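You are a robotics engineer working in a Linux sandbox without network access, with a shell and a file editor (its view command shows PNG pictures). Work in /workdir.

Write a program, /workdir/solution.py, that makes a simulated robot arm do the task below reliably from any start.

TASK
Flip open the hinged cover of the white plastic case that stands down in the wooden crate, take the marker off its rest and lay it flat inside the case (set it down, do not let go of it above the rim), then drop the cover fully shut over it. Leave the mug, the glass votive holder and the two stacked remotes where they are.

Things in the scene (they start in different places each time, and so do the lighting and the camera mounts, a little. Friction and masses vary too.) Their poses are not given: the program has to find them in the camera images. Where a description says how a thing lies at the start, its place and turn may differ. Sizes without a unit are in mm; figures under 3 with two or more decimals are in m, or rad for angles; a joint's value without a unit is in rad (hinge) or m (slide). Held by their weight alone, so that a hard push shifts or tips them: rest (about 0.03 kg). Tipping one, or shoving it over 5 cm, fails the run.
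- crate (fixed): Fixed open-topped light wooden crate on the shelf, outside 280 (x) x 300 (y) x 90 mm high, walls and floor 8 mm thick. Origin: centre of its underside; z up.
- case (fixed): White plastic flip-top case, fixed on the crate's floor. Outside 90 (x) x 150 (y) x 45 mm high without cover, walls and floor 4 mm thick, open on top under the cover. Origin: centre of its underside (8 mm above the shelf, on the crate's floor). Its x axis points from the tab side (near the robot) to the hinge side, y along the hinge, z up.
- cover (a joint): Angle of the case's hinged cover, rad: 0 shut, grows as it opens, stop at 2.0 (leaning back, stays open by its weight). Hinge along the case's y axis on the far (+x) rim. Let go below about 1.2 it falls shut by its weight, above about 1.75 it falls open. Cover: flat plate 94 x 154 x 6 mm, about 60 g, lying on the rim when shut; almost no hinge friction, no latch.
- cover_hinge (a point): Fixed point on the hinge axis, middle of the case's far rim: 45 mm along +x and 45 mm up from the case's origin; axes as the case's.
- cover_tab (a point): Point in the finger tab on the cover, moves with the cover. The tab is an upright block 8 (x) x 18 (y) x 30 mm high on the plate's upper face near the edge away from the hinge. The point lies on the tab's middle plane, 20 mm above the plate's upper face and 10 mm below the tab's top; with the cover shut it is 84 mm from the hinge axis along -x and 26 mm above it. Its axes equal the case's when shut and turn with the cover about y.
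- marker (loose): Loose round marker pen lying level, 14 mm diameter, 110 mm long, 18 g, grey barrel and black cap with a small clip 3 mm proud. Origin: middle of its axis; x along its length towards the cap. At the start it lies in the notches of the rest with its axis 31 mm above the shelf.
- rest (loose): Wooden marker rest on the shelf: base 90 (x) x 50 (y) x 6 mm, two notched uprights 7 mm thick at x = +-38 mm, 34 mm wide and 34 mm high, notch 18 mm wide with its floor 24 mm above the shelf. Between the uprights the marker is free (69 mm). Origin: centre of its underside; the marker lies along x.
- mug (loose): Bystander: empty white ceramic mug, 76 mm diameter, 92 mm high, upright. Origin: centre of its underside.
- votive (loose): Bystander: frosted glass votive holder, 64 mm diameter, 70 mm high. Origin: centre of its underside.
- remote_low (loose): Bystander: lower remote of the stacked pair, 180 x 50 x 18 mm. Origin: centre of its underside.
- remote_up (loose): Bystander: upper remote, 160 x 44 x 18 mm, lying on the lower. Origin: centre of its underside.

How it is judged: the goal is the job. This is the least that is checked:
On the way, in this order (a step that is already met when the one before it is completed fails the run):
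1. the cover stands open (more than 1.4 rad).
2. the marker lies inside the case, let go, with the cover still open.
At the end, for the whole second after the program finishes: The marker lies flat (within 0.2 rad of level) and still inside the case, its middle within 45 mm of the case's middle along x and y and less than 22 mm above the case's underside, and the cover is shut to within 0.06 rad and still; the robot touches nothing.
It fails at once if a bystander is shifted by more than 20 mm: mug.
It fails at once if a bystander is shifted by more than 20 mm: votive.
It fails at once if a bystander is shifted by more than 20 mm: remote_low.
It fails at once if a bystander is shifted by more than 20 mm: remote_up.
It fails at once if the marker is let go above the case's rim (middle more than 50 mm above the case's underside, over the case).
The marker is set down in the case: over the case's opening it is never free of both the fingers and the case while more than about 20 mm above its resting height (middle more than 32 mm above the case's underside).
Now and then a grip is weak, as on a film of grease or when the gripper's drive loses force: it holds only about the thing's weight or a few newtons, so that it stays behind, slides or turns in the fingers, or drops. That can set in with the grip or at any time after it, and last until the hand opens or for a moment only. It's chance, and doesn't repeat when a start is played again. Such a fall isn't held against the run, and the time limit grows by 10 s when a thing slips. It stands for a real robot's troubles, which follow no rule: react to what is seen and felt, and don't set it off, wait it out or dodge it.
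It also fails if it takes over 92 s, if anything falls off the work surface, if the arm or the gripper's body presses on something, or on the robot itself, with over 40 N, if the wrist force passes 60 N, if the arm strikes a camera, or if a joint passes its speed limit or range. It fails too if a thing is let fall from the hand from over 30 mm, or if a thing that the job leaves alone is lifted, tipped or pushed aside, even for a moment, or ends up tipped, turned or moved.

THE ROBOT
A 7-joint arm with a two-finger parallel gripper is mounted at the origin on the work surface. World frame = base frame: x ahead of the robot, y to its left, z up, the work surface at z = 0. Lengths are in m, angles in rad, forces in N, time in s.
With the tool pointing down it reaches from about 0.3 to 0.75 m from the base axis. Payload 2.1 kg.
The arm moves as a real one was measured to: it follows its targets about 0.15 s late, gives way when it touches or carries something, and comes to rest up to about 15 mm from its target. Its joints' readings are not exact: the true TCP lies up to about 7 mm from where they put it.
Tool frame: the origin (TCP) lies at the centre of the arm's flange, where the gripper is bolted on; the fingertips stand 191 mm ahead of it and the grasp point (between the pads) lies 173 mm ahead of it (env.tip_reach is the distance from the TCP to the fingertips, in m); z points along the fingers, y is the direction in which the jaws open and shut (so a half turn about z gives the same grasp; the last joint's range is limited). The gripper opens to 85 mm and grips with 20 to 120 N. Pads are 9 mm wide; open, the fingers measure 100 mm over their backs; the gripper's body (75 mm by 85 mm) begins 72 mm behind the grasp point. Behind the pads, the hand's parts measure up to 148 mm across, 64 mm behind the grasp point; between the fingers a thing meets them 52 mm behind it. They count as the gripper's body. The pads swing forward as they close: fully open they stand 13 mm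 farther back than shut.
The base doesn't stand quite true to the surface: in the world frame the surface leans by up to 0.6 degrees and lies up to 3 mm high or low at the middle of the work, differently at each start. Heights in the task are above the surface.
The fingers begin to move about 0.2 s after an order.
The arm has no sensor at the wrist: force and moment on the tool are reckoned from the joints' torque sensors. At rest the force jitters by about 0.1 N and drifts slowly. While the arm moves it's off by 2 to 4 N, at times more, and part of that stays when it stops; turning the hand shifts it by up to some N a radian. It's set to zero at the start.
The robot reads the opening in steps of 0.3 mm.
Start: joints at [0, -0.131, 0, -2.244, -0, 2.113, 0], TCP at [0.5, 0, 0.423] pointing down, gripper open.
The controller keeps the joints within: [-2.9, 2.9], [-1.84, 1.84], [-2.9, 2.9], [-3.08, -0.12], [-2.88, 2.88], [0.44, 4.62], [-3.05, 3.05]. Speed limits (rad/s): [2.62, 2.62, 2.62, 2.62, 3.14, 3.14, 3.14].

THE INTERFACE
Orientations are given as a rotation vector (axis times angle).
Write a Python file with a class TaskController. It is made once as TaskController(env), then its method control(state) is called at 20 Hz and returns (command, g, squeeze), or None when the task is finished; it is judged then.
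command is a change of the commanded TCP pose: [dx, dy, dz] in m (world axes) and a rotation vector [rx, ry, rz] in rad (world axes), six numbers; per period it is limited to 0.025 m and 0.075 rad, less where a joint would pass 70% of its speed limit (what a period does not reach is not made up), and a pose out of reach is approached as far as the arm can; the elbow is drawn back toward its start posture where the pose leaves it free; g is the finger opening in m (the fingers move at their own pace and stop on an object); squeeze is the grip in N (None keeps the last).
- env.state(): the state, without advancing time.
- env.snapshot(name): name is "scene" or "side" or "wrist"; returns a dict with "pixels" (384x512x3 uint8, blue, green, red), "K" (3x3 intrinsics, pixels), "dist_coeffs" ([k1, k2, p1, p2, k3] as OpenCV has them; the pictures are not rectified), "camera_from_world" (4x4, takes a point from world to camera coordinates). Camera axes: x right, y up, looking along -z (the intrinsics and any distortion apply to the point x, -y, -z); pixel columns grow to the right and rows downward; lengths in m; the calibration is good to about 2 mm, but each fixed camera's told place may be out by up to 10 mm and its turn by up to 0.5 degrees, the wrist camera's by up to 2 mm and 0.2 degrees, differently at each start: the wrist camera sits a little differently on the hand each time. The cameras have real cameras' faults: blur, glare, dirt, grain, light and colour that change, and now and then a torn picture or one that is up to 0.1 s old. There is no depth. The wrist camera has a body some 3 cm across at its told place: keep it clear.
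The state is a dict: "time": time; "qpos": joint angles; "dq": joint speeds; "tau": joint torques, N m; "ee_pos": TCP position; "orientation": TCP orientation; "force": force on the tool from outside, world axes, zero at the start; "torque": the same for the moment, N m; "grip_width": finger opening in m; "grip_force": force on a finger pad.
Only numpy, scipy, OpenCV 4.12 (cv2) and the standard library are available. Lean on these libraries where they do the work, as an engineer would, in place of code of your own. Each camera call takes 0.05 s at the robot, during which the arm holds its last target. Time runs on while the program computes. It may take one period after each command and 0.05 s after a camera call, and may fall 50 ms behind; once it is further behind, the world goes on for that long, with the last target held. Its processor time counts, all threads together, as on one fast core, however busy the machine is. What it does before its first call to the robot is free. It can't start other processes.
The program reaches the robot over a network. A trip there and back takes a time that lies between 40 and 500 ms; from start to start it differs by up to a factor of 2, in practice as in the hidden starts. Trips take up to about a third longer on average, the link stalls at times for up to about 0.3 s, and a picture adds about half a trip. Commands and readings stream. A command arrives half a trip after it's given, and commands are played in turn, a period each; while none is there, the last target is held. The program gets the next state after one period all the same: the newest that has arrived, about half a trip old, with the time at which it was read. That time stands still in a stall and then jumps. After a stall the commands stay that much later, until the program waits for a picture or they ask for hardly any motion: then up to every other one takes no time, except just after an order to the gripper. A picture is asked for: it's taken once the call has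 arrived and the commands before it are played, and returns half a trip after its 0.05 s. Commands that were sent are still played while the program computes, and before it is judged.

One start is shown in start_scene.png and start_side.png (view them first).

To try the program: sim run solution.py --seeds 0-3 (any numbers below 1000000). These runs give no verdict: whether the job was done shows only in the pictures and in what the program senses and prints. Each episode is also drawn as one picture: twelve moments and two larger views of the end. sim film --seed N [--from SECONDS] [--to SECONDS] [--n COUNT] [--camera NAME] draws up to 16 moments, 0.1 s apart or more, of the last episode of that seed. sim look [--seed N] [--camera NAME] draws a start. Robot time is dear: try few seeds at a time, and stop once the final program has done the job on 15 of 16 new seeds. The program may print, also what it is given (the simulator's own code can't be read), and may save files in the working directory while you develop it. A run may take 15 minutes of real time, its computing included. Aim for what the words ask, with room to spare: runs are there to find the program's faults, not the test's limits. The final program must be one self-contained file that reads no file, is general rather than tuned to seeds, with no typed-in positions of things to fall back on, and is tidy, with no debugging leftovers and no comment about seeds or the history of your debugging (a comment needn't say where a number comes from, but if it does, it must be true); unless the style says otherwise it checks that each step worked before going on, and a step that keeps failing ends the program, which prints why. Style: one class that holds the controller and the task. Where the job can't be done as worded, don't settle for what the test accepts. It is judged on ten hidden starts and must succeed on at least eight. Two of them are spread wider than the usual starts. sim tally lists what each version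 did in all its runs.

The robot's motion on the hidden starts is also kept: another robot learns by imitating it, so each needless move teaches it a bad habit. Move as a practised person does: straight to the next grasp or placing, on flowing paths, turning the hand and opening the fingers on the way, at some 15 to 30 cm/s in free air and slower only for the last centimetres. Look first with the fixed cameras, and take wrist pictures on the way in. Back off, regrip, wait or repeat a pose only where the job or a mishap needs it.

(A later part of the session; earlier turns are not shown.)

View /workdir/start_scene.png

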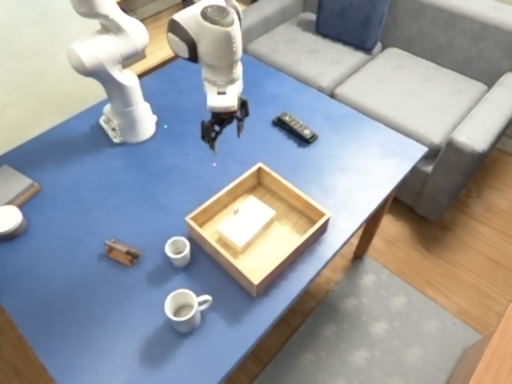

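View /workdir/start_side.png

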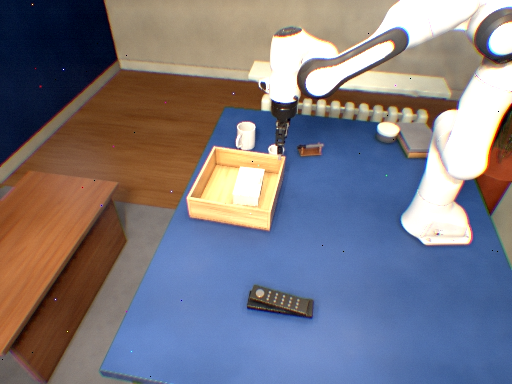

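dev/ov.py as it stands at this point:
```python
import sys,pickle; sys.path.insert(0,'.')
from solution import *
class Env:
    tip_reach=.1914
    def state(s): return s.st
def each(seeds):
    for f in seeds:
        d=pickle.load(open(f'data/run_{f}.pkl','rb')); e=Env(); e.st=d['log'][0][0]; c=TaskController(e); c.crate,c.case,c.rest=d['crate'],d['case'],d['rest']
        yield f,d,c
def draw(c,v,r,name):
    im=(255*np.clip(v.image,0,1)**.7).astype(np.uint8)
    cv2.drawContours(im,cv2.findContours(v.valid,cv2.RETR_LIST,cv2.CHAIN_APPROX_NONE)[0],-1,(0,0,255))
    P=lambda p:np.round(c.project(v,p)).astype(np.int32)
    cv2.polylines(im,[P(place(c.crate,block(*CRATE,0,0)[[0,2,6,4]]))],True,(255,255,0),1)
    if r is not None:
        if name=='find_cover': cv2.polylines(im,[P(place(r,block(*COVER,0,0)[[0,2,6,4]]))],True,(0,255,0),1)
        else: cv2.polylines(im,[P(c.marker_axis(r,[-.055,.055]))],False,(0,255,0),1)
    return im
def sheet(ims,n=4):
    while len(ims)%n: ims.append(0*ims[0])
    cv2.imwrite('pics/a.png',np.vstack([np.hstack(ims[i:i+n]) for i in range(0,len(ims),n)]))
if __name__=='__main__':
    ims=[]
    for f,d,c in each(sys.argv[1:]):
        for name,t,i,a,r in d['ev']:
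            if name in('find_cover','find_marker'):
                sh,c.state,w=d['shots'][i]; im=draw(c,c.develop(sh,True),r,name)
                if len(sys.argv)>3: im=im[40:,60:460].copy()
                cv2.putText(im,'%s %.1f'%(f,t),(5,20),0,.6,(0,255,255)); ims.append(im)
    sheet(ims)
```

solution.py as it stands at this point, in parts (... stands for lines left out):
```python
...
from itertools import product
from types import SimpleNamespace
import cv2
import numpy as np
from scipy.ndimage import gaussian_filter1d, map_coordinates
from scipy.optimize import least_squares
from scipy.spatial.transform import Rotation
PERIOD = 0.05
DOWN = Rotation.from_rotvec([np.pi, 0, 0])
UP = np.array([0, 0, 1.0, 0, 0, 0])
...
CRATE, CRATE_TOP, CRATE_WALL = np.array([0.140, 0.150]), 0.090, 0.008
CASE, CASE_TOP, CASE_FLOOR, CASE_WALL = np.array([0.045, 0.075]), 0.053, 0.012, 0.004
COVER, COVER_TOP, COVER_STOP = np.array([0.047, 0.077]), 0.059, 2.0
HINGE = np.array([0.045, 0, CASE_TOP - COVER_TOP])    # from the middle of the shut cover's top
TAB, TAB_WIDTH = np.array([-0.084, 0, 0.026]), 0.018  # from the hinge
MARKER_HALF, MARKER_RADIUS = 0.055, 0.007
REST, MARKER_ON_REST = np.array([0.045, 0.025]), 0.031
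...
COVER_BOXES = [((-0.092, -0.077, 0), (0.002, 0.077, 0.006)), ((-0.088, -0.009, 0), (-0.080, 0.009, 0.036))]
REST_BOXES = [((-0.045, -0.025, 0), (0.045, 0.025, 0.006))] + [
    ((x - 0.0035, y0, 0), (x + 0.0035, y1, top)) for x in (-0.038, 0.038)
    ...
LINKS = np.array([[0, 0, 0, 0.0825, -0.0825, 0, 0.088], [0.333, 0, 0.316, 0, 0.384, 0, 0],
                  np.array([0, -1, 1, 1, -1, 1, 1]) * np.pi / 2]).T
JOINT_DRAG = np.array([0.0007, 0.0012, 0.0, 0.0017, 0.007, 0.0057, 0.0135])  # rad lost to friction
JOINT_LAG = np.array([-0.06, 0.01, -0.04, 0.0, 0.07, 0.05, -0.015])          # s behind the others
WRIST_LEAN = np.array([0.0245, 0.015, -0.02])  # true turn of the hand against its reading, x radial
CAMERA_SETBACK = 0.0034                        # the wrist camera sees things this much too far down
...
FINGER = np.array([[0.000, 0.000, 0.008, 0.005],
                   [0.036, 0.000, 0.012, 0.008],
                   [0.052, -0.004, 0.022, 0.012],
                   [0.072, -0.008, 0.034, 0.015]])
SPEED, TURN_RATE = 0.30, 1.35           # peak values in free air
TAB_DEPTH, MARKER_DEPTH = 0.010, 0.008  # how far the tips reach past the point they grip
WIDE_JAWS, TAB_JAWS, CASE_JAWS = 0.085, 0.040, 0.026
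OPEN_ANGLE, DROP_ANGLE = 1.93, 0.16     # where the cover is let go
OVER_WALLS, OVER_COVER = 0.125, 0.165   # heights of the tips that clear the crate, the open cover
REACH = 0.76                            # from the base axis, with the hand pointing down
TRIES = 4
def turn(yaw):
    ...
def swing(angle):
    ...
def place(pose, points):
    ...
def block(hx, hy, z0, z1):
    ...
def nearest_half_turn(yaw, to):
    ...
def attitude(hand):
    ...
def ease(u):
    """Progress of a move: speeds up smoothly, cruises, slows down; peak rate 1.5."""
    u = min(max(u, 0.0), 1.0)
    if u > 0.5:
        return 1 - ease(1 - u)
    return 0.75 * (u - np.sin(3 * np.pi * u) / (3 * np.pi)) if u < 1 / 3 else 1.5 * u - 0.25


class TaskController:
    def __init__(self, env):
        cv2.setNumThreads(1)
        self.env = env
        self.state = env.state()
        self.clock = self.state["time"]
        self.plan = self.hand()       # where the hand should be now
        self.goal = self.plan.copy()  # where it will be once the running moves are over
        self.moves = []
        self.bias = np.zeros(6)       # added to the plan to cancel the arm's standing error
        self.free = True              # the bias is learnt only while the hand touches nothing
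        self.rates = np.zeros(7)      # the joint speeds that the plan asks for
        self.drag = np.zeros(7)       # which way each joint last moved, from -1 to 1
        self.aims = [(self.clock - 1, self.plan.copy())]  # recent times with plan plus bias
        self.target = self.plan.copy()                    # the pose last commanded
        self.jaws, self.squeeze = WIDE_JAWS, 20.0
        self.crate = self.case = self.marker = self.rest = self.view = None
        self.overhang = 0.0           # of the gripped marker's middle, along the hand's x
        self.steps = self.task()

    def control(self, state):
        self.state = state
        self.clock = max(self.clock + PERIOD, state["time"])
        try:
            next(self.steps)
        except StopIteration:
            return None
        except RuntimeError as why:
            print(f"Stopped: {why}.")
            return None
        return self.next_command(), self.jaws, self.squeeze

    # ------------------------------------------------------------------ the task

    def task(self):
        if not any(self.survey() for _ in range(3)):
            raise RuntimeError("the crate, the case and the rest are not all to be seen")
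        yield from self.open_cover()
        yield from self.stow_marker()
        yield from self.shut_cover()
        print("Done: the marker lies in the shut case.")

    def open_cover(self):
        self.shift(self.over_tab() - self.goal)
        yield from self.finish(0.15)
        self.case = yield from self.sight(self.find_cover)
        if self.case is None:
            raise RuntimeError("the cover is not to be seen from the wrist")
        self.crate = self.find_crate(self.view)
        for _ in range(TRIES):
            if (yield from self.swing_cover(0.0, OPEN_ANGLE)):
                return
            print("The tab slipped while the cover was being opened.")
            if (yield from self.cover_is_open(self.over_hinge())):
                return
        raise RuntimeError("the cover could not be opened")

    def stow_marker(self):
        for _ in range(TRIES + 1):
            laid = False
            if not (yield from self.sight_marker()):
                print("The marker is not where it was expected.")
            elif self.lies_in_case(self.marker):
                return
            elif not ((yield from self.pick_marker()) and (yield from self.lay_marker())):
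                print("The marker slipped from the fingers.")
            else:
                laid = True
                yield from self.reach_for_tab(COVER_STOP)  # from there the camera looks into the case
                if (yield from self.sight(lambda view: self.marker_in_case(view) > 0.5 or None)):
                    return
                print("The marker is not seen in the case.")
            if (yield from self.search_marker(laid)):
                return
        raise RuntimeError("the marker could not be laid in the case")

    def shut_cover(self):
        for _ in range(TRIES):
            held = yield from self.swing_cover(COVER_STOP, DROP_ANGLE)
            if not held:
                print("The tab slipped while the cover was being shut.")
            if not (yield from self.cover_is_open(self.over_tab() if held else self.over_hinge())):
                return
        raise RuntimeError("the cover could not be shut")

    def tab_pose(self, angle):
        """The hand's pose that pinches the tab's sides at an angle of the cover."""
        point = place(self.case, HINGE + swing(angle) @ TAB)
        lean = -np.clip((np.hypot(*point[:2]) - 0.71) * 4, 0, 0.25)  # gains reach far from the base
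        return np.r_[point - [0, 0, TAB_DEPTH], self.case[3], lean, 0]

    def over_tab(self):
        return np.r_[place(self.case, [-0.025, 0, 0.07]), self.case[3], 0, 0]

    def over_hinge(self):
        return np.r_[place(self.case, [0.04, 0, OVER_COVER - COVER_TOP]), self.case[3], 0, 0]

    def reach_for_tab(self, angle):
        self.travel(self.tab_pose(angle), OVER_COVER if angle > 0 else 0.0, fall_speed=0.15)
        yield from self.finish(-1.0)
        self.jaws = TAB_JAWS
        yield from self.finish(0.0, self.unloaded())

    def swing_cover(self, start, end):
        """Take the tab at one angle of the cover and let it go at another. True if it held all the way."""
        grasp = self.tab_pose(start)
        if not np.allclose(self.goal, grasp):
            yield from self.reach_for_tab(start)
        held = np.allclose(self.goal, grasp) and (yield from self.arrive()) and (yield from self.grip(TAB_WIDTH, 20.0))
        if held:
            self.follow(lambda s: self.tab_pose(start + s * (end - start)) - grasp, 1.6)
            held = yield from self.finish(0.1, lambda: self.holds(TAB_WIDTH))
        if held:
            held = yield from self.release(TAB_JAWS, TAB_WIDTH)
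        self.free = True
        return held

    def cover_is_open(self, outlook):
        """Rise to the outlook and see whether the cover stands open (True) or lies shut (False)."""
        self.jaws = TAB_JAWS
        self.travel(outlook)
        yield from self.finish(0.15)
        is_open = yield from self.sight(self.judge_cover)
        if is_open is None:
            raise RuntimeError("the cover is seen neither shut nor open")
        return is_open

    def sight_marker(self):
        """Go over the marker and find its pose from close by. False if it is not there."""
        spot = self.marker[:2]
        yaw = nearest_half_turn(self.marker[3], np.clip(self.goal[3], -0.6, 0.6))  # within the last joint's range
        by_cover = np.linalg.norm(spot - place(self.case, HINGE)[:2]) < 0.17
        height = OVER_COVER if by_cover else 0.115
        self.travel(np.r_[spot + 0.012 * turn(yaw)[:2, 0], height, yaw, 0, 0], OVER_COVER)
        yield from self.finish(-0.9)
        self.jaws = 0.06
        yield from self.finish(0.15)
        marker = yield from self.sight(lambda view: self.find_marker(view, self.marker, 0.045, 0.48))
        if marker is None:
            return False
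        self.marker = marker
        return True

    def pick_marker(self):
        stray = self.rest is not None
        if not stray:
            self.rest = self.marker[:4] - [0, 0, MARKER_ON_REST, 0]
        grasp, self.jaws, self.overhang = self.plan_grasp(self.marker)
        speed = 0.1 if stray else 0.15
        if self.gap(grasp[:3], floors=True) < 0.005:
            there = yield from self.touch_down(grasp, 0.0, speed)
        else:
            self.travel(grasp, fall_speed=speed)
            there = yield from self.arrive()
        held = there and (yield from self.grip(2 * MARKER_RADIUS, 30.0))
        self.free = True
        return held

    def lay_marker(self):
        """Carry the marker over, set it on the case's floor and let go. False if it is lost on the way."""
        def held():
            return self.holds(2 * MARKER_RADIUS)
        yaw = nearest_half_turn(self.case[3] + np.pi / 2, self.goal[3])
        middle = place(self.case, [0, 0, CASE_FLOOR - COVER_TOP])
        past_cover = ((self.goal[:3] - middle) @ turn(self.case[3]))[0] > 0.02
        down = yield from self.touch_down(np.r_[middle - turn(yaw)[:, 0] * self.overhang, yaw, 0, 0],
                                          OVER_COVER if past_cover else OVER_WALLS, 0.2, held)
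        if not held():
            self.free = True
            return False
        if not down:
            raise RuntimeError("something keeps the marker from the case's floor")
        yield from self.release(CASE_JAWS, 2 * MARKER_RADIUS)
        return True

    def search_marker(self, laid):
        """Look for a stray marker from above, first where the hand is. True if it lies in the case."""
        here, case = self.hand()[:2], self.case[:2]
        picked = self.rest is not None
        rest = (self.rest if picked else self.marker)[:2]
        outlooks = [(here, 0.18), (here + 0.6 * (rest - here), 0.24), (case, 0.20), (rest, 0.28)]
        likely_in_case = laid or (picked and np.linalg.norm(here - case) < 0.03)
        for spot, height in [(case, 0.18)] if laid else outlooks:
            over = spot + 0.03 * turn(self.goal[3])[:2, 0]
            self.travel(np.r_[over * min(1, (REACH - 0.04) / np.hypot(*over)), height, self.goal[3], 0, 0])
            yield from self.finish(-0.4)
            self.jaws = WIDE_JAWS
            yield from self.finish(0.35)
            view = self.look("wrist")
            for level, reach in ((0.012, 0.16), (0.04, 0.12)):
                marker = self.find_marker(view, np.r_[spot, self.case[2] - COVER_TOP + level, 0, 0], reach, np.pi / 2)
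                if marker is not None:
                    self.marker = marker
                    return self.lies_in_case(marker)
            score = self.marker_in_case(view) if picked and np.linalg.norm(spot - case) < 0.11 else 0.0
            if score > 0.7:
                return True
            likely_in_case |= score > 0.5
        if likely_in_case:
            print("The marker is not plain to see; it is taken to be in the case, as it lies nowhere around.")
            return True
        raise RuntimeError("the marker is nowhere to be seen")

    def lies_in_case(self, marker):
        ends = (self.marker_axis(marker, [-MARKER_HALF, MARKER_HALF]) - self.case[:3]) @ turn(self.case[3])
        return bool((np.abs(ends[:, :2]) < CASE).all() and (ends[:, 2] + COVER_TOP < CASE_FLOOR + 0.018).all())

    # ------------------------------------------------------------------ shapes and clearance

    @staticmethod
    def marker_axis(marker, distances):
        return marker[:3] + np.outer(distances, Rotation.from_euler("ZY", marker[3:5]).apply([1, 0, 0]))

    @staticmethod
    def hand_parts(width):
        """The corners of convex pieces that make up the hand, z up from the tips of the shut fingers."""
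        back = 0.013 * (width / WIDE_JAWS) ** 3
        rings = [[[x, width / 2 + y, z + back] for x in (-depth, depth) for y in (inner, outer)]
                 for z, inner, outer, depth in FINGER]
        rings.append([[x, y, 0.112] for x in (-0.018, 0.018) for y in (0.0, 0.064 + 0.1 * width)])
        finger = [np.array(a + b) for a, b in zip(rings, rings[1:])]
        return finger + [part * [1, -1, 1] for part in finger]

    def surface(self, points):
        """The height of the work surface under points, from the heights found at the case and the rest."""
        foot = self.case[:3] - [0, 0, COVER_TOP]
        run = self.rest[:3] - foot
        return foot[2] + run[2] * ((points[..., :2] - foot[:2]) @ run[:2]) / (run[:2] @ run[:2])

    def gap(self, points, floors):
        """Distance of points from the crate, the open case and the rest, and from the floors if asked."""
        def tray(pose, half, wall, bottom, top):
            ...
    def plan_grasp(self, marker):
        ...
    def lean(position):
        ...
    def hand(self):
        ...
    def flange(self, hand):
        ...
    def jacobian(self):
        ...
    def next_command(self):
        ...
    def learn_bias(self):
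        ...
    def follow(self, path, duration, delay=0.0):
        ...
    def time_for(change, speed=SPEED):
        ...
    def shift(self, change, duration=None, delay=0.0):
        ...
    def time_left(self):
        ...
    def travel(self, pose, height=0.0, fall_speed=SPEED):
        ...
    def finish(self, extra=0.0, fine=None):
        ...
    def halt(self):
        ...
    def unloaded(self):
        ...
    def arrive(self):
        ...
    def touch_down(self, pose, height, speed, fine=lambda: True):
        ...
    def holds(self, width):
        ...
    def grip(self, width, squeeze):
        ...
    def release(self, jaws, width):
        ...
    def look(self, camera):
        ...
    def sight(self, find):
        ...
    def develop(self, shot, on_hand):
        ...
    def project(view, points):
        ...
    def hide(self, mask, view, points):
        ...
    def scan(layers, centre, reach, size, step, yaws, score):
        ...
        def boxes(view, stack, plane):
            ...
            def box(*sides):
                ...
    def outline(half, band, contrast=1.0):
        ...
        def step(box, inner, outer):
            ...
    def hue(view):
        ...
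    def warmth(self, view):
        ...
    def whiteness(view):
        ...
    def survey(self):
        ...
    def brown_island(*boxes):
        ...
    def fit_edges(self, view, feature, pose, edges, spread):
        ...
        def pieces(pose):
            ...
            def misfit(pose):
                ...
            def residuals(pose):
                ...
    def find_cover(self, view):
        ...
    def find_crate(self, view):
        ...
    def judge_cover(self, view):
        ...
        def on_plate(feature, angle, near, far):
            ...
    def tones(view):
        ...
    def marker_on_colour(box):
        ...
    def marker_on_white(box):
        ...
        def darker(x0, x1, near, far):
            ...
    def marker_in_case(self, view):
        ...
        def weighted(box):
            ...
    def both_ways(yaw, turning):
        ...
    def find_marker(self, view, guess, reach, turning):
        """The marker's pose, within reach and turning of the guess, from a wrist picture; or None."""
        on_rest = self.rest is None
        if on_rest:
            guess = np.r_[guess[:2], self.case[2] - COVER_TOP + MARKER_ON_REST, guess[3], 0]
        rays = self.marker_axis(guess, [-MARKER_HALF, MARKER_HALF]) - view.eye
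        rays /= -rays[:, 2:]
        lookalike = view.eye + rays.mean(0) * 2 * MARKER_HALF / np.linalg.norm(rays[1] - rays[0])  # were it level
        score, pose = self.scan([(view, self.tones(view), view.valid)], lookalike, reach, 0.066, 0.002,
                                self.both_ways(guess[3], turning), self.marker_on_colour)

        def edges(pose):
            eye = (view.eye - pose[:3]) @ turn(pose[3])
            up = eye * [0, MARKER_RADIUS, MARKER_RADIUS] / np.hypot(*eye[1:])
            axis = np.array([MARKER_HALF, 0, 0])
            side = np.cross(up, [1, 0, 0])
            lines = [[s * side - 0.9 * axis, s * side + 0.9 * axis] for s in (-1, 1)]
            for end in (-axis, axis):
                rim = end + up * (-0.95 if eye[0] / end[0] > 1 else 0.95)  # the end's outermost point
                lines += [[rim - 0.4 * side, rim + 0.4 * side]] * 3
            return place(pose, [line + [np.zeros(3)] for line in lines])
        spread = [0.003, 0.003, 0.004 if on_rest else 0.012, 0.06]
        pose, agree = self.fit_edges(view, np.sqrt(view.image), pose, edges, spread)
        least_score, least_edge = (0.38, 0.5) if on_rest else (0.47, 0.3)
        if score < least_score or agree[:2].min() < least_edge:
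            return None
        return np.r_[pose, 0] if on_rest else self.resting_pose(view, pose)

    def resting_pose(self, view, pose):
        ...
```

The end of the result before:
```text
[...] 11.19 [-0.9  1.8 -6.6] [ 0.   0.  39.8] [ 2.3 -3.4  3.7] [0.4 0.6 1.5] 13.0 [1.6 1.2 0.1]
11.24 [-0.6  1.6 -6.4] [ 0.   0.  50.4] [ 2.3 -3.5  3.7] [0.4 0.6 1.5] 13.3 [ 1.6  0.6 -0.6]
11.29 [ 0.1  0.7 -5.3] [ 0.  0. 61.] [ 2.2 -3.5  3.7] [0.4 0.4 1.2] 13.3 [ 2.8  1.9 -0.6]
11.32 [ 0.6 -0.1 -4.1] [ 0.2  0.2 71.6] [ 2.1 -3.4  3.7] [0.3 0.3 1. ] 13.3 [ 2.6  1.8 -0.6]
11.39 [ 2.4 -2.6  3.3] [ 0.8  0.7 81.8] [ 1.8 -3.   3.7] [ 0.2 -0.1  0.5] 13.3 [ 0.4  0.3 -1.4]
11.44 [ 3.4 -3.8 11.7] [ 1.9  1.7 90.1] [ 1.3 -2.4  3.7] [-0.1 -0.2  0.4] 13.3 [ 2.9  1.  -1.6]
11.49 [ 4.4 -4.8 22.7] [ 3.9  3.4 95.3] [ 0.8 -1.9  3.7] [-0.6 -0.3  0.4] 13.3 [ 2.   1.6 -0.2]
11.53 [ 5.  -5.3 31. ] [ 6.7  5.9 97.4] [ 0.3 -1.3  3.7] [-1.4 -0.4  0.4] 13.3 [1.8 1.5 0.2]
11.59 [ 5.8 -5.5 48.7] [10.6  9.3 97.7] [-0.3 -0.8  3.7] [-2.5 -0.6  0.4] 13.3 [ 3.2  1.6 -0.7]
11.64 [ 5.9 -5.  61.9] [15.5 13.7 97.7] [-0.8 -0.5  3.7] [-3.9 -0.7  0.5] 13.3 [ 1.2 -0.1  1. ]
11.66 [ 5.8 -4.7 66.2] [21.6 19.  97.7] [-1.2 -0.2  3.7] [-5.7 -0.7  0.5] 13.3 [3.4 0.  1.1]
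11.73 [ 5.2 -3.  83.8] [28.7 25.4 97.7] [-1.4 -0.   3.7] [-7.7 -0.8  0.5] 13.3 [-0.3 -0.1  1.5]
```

```bash
cd /workdir && python3 - <<'E'
import sys; sys.path.insert(0,'dev')
from ov import *
np.set_printoptions(precision=4,suppress=True,linewidth=200)
ims=[]
for f,d,c in each(['2004','2014']):
    for name,t,i,a,r in d['ev']:
        if name=='find_marker':
            sh,c.state,w=d['shots'][i]; v=c.develop(sh,True); im=draw(c,v,r,name); ims.append(cv2.resize(im[80:300,160:380],None,fx=3.5,fy=3.5,interpolation=cv2.INTER_CUBIC))
            print(f,c.state['time'],c.hand(),v.eye,sh.keys())
# camera offset in the tool frame for all wrist shots
for f,d,c in each(['2004','2014','2005']):
    for sh,st,w in d['shots']:
        if w:
            T=np.linalg.inv(sh['camera_from_world']); R=Rotation.from_rotvec(st['orientation']); print(f,'%.2f'%st['time'],R.inv().apply(T[:3,3]-st['ee_pos'])*1000,np.abs(st['dq']).max())
sheet(ims,2)
E
```

View /workdir/pics/a.png

```text
2004 9.275 [ 0.4844 -0.3557  0.1068  0.0299  0.0143  0.0023] [ 0.4122 -0.3743  0.2804] dict_keys(['pixels', 'K', 'dist_coeffs', 'camera_from_world'])
2014 9.1417 [ 0.5175 -0.2172  0.1111  0.6234  0.0047  0.0183] [ 0.4694 -0.2765  0.2846] dict_keys(['pixels', 'K', 'dist_coeffs', 'camera_from_world'])
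2004 0.60 [-74.5506  17.0534  21.2384] 0.003229554505048693
2004 2.07 [-74.5263  17.2194  20.873 ] 0.028800686370357504
2004 9.28 [-75.1646  16.0816  22.1737] 0.069517070216679
2004 18.06 [-75.2626  17.2477   9.2876] 0.1375130099870505
2004 21.97 [-74.4745  17.0874  20.6372] 0.02536974714782598
2014 0.43 [-74.5496  17.0568  21.2358] 0.00395970605709953
2014 2.12 [-75.4327  16.8525  22.1226] 0.03124994959836802
2014 9.14 [-74.5141  16.9226  21.2551] 0.04489874133525831
2014 17.67 [-72.987   17.1765  12.474 ] 0.13437759518529033
2014 21.11 [-74.4689  16.5691  19.2863] 0.04127807201007898
2005 0.62 [-74.5496  17.057   21.237 ] 0.004165432044826756
2005 2.31 [-74.8279  16.5897  21.3232] 0.022596776933435876
2005 9.74 [-74.7738  17.0134  20.0015] 0.11201724239940707
2005 19.01 [-75.3089  16.9706   8.8873] 0.15658330413949684
2005 23.37 [-74.4551  17.1214  20.7446] 0.018894259405103128
```

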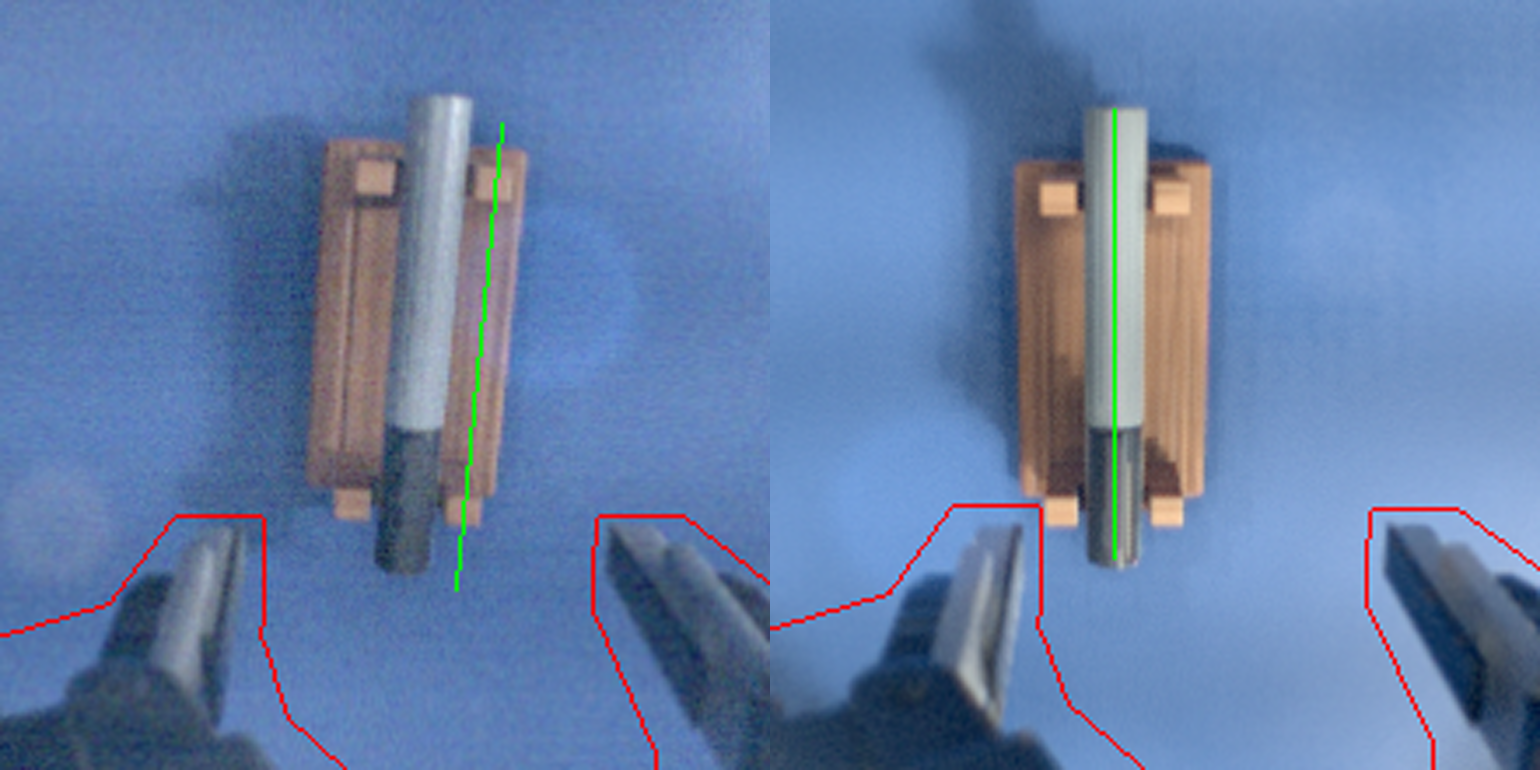

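```bash
cd /workdir && cp solution.py dev/sol_v2.py && python3 - <<'E'
s=open('solution.py').read()
def rep(a,b):
    global s
    assert s.count(a)==1,a
    s=s.replace(a,b)
rep('''    @staticmethod
    def marker_on_white(box):''','''    @staticmethod
    def marker_on_wood(box):
        """Score of a dark cap and a barrel with the rest's warmer base on both flanks, whatever the light."""
        (cap, _), cap_seen = box(0.024, 0.052, -0.004, 0.004)
        (neck, _), _ = box(0.0, 0.018, -0.004, 0.004)
        (_, barrel), seen = box(-0.028, 0.018, -0.006, 0.006)
        flanks = np.minimum(box(-0.028, 0.018, 0.008, 0.014)[0][1], box(-0.028, 0.018, -0.014, -0.008)[0][1])
        cap_step = box(0.018, 0.022, -0.004, 0.004)[0][0] - box(0.028, 0.032, -0.004, 0.004)[0][0]
        cues = [flanks - barrel, neck - cap, cap_step]
        return np.cbrt(np.prod(np.tanh(np.maximum(cues, 0) / 0.6), 0)) * np.minimum(seen, cap_seen + 0.3)

    @staticmethod
    def marker_on_white(box):''')
open('dev/cand.py','w').write(s)
E
ls data/set | head -50; cat > dev/rest_t.py <<'E'
import sys,glob,pickle,importlib; sys.path.insert(0,'dev')
import numpy as np,cv2
from multiprocessing import Pool
S=importlib.import_module(sys.argv[1]); np.set_printoptions(precision=3,suppress=True,linewidth=200)
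class Env:
    tip_reach=.1914
    def state(s): return s.st
def spoil(px,rng,at):
    im=px.astype(np.float32)*np.exp(rng.normal(0,.10,3)+rng.normal(-.15,.2)); yy,xx=np.mgrid[:384,:512]
    for k in range(2):
        c=at+rng.normal(0,25,2); r=rng.uniform(15,45); im+=(1/(1+np.exp(np.clip((np.hypot(xx-c[0],yy-c[1])-r)/2,-30,30))))[...,None]*rng.uniform(0,35,3)
    v=rng.uniform(0,.3); im=im*(1-v)+v*200*rng.uniform(.8,1,3)
    return np.clip(cv2.GaussianBlur(im,(0,0),rng.uniform(.3,1.2))+rng.normal(0,rng.uniform(0,5),im.shape),0,255).astype(np.uint8)
def job(p):
    d=pickle.load(open(p,'rb')); ev=[e for e in d['ev'] if e[0]=='find_marker']
    if not ev or ev[0][4] is None: return []
    name,t,i,a,r=ev[0]; e=Env(); e.st=d['log'][0][0]; c=S.TaskController(e); c.case=d['case']; sh,c.state,w=d['shots'][i]
    guess=np.r_[a[0][:4],0]; sc=[]; o=c.scan
    def spy(*a): r=o(*a); sc.append(r[0]); return r
    c.scan=spy; v=c.develop(sh,True); m0=c.find_marker(v,guess,.045,.48); s0=sc[-1]
    truth=r if '2004' not in p else np.array(TRUE04)
    def err(m):
        if m is None: return [np.nan]*4
        return np.r_[(m[:3]-truth[:3])@S.turn(truth[3])*1000,S.nearest_half_turn(m[3]-truth[3],0)]
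    if '2004' in p: print(m0)
    out=[(p,-1,s0,err(m0))]; rng=np.random.default_rng(1)
    for k in range(10):
        m=c.find_marker(c.develop(dict(sh,pixels=spoil(sh['pixels'],rng,c.project(v,truth[:3]))),True),guess,.045,.48); out.append((p,k,sc[-1],err(m)))
    return out
TRUE04=[0.4640,-0.3520,0.033,-0.03]
if __name__=='__main__':
    with Pool(4) as P: R=sum(P.map(job,sorted(glob.glob('data/run_*.pkl')+glob.glob('data/set/*.pkl'))),[])
    for nm,Q in(('clean',[r for r in R if r[1]<0]),('spoilt',[r for r in R if r[1]>=0])):
        E=np.abs([r[3] for r in Q]); print(nm,len(Q),'none',np.isnan(E[:,0]).sum(),'bad',((E[:,1]>3)|(E[:,0]>8)).sum(),'p95',np.nanpercentile(E,95,0),'max',np.nanmax(E,0),'score',np.percentile([r[2] for r in Q],[0,5,50]))
        for r in [r for r in Q if not(abs(r[3][1])<3 and abs(r[3][0])<8)][:6]: print('   ',r[0],r[1],round(float(r[2]),2),np.array(r[3]))
E
sed -i 's/self.both_ways(guess\[3\], turning), self.marker_on_colour)/self.both_ways(guess[3], turning),\n                                self.marker_on_wood if on_rest else self.marker_on_colour)/' dev/cand.py
export OMP_NUM_THREADS=1; python3 dev/rest_t.py sol_v2; python3 dev/rest_t.py cand
```

```text
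run_0.pkl
run_1.pkl
run_10.pkl
run_11.pkl
run_12.pkl
run_13.pkl
run_14.pkl
run_15.pkl
run_16.pkl
run_17.pkl
run_18.pkl
run_19.pkl
run_2.pkl
run_3.pkl
run_4.pkl
run_5.pkl
run_6.pkl
run_7.pkl
run_8.pkl
run_9.pkl
[ 0.47  -0.338  0.036 -0.031  0.   ]
clean 52 none 0 bad 1 p95 [0.19  0.472 0.722 0.02 ] max [ 5.678 13.681  2.847  0.022] score [0.49  0.568 0.712]
    data/run_2004.pkl -1 0.49 [ 5.678 13.681  2.847 -0.001]
spoilt 520 none 52 bad 84 p95 [ 9.792 14.946 10.094  0.201] max [22.712 17.161 25.076  0.421] score [0.345 0.424 0.548]
    data/run_1.pkl 0 0.46 [-11.152  15.079  -3.438  -0.012]
    data/run_1.pkl 2 0.58 [  4.436  16.412 -15.871  -0.007]
    data/run_1.pkl 5 0.5 [-11.953   1.341  -0.837   0.16 ]
    data/run_1.pkl 9 0.46 [-11.73   15.008  -2.888  -0.015]
    data/run_10.pkl 6 0.56 [nan nan nan nan]
    data/run_12.pkl 0 0.48 [-1.258 14.479 -2.481 -0.006]
[ 0.465 -0.352  0.032 -0.024  0.   ]
clean 52 none 0 bad 2 p95 [5.379 0.516 8.685 0.022] max [32.531  0.778  9.266  0.048] score [0.763 0.784 0.895]
    data/run_16.pkl -1 0.84 [-32.531   0.352  -3.353  -0.003]
    data/set/run_16.pkl -1 0.84 [-32.531   0.352  -3.353  -0.003]
spoilt 520 none 22 bad 84 p95 [31.555  0.876 10.11   0.063] max [36.083 33.287 16.71   0.315] score [0.407 0.619 0.768]
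    data/run_0.pkl 0 0.84 [-28.654   1.314 -14.039  -0.029]
    data/run_0.pkl 2 0.84 [-32.17    0.517  -0.092  -0.026]
    data/run_0.pkl 4 0.87 [-30.134   0.165   3.218  -0.026]
    data/run_0.pkl 5 0.85 [-31.951   0.959  -7.371  -0.03 ]
    data/run_0.pkl 7 0.86 [-32.114   0.534  -0.169  -0.022]
    data/run_1.pkl 0 0.77 [ 8.729  0.036 -1.136 -0.026]
```

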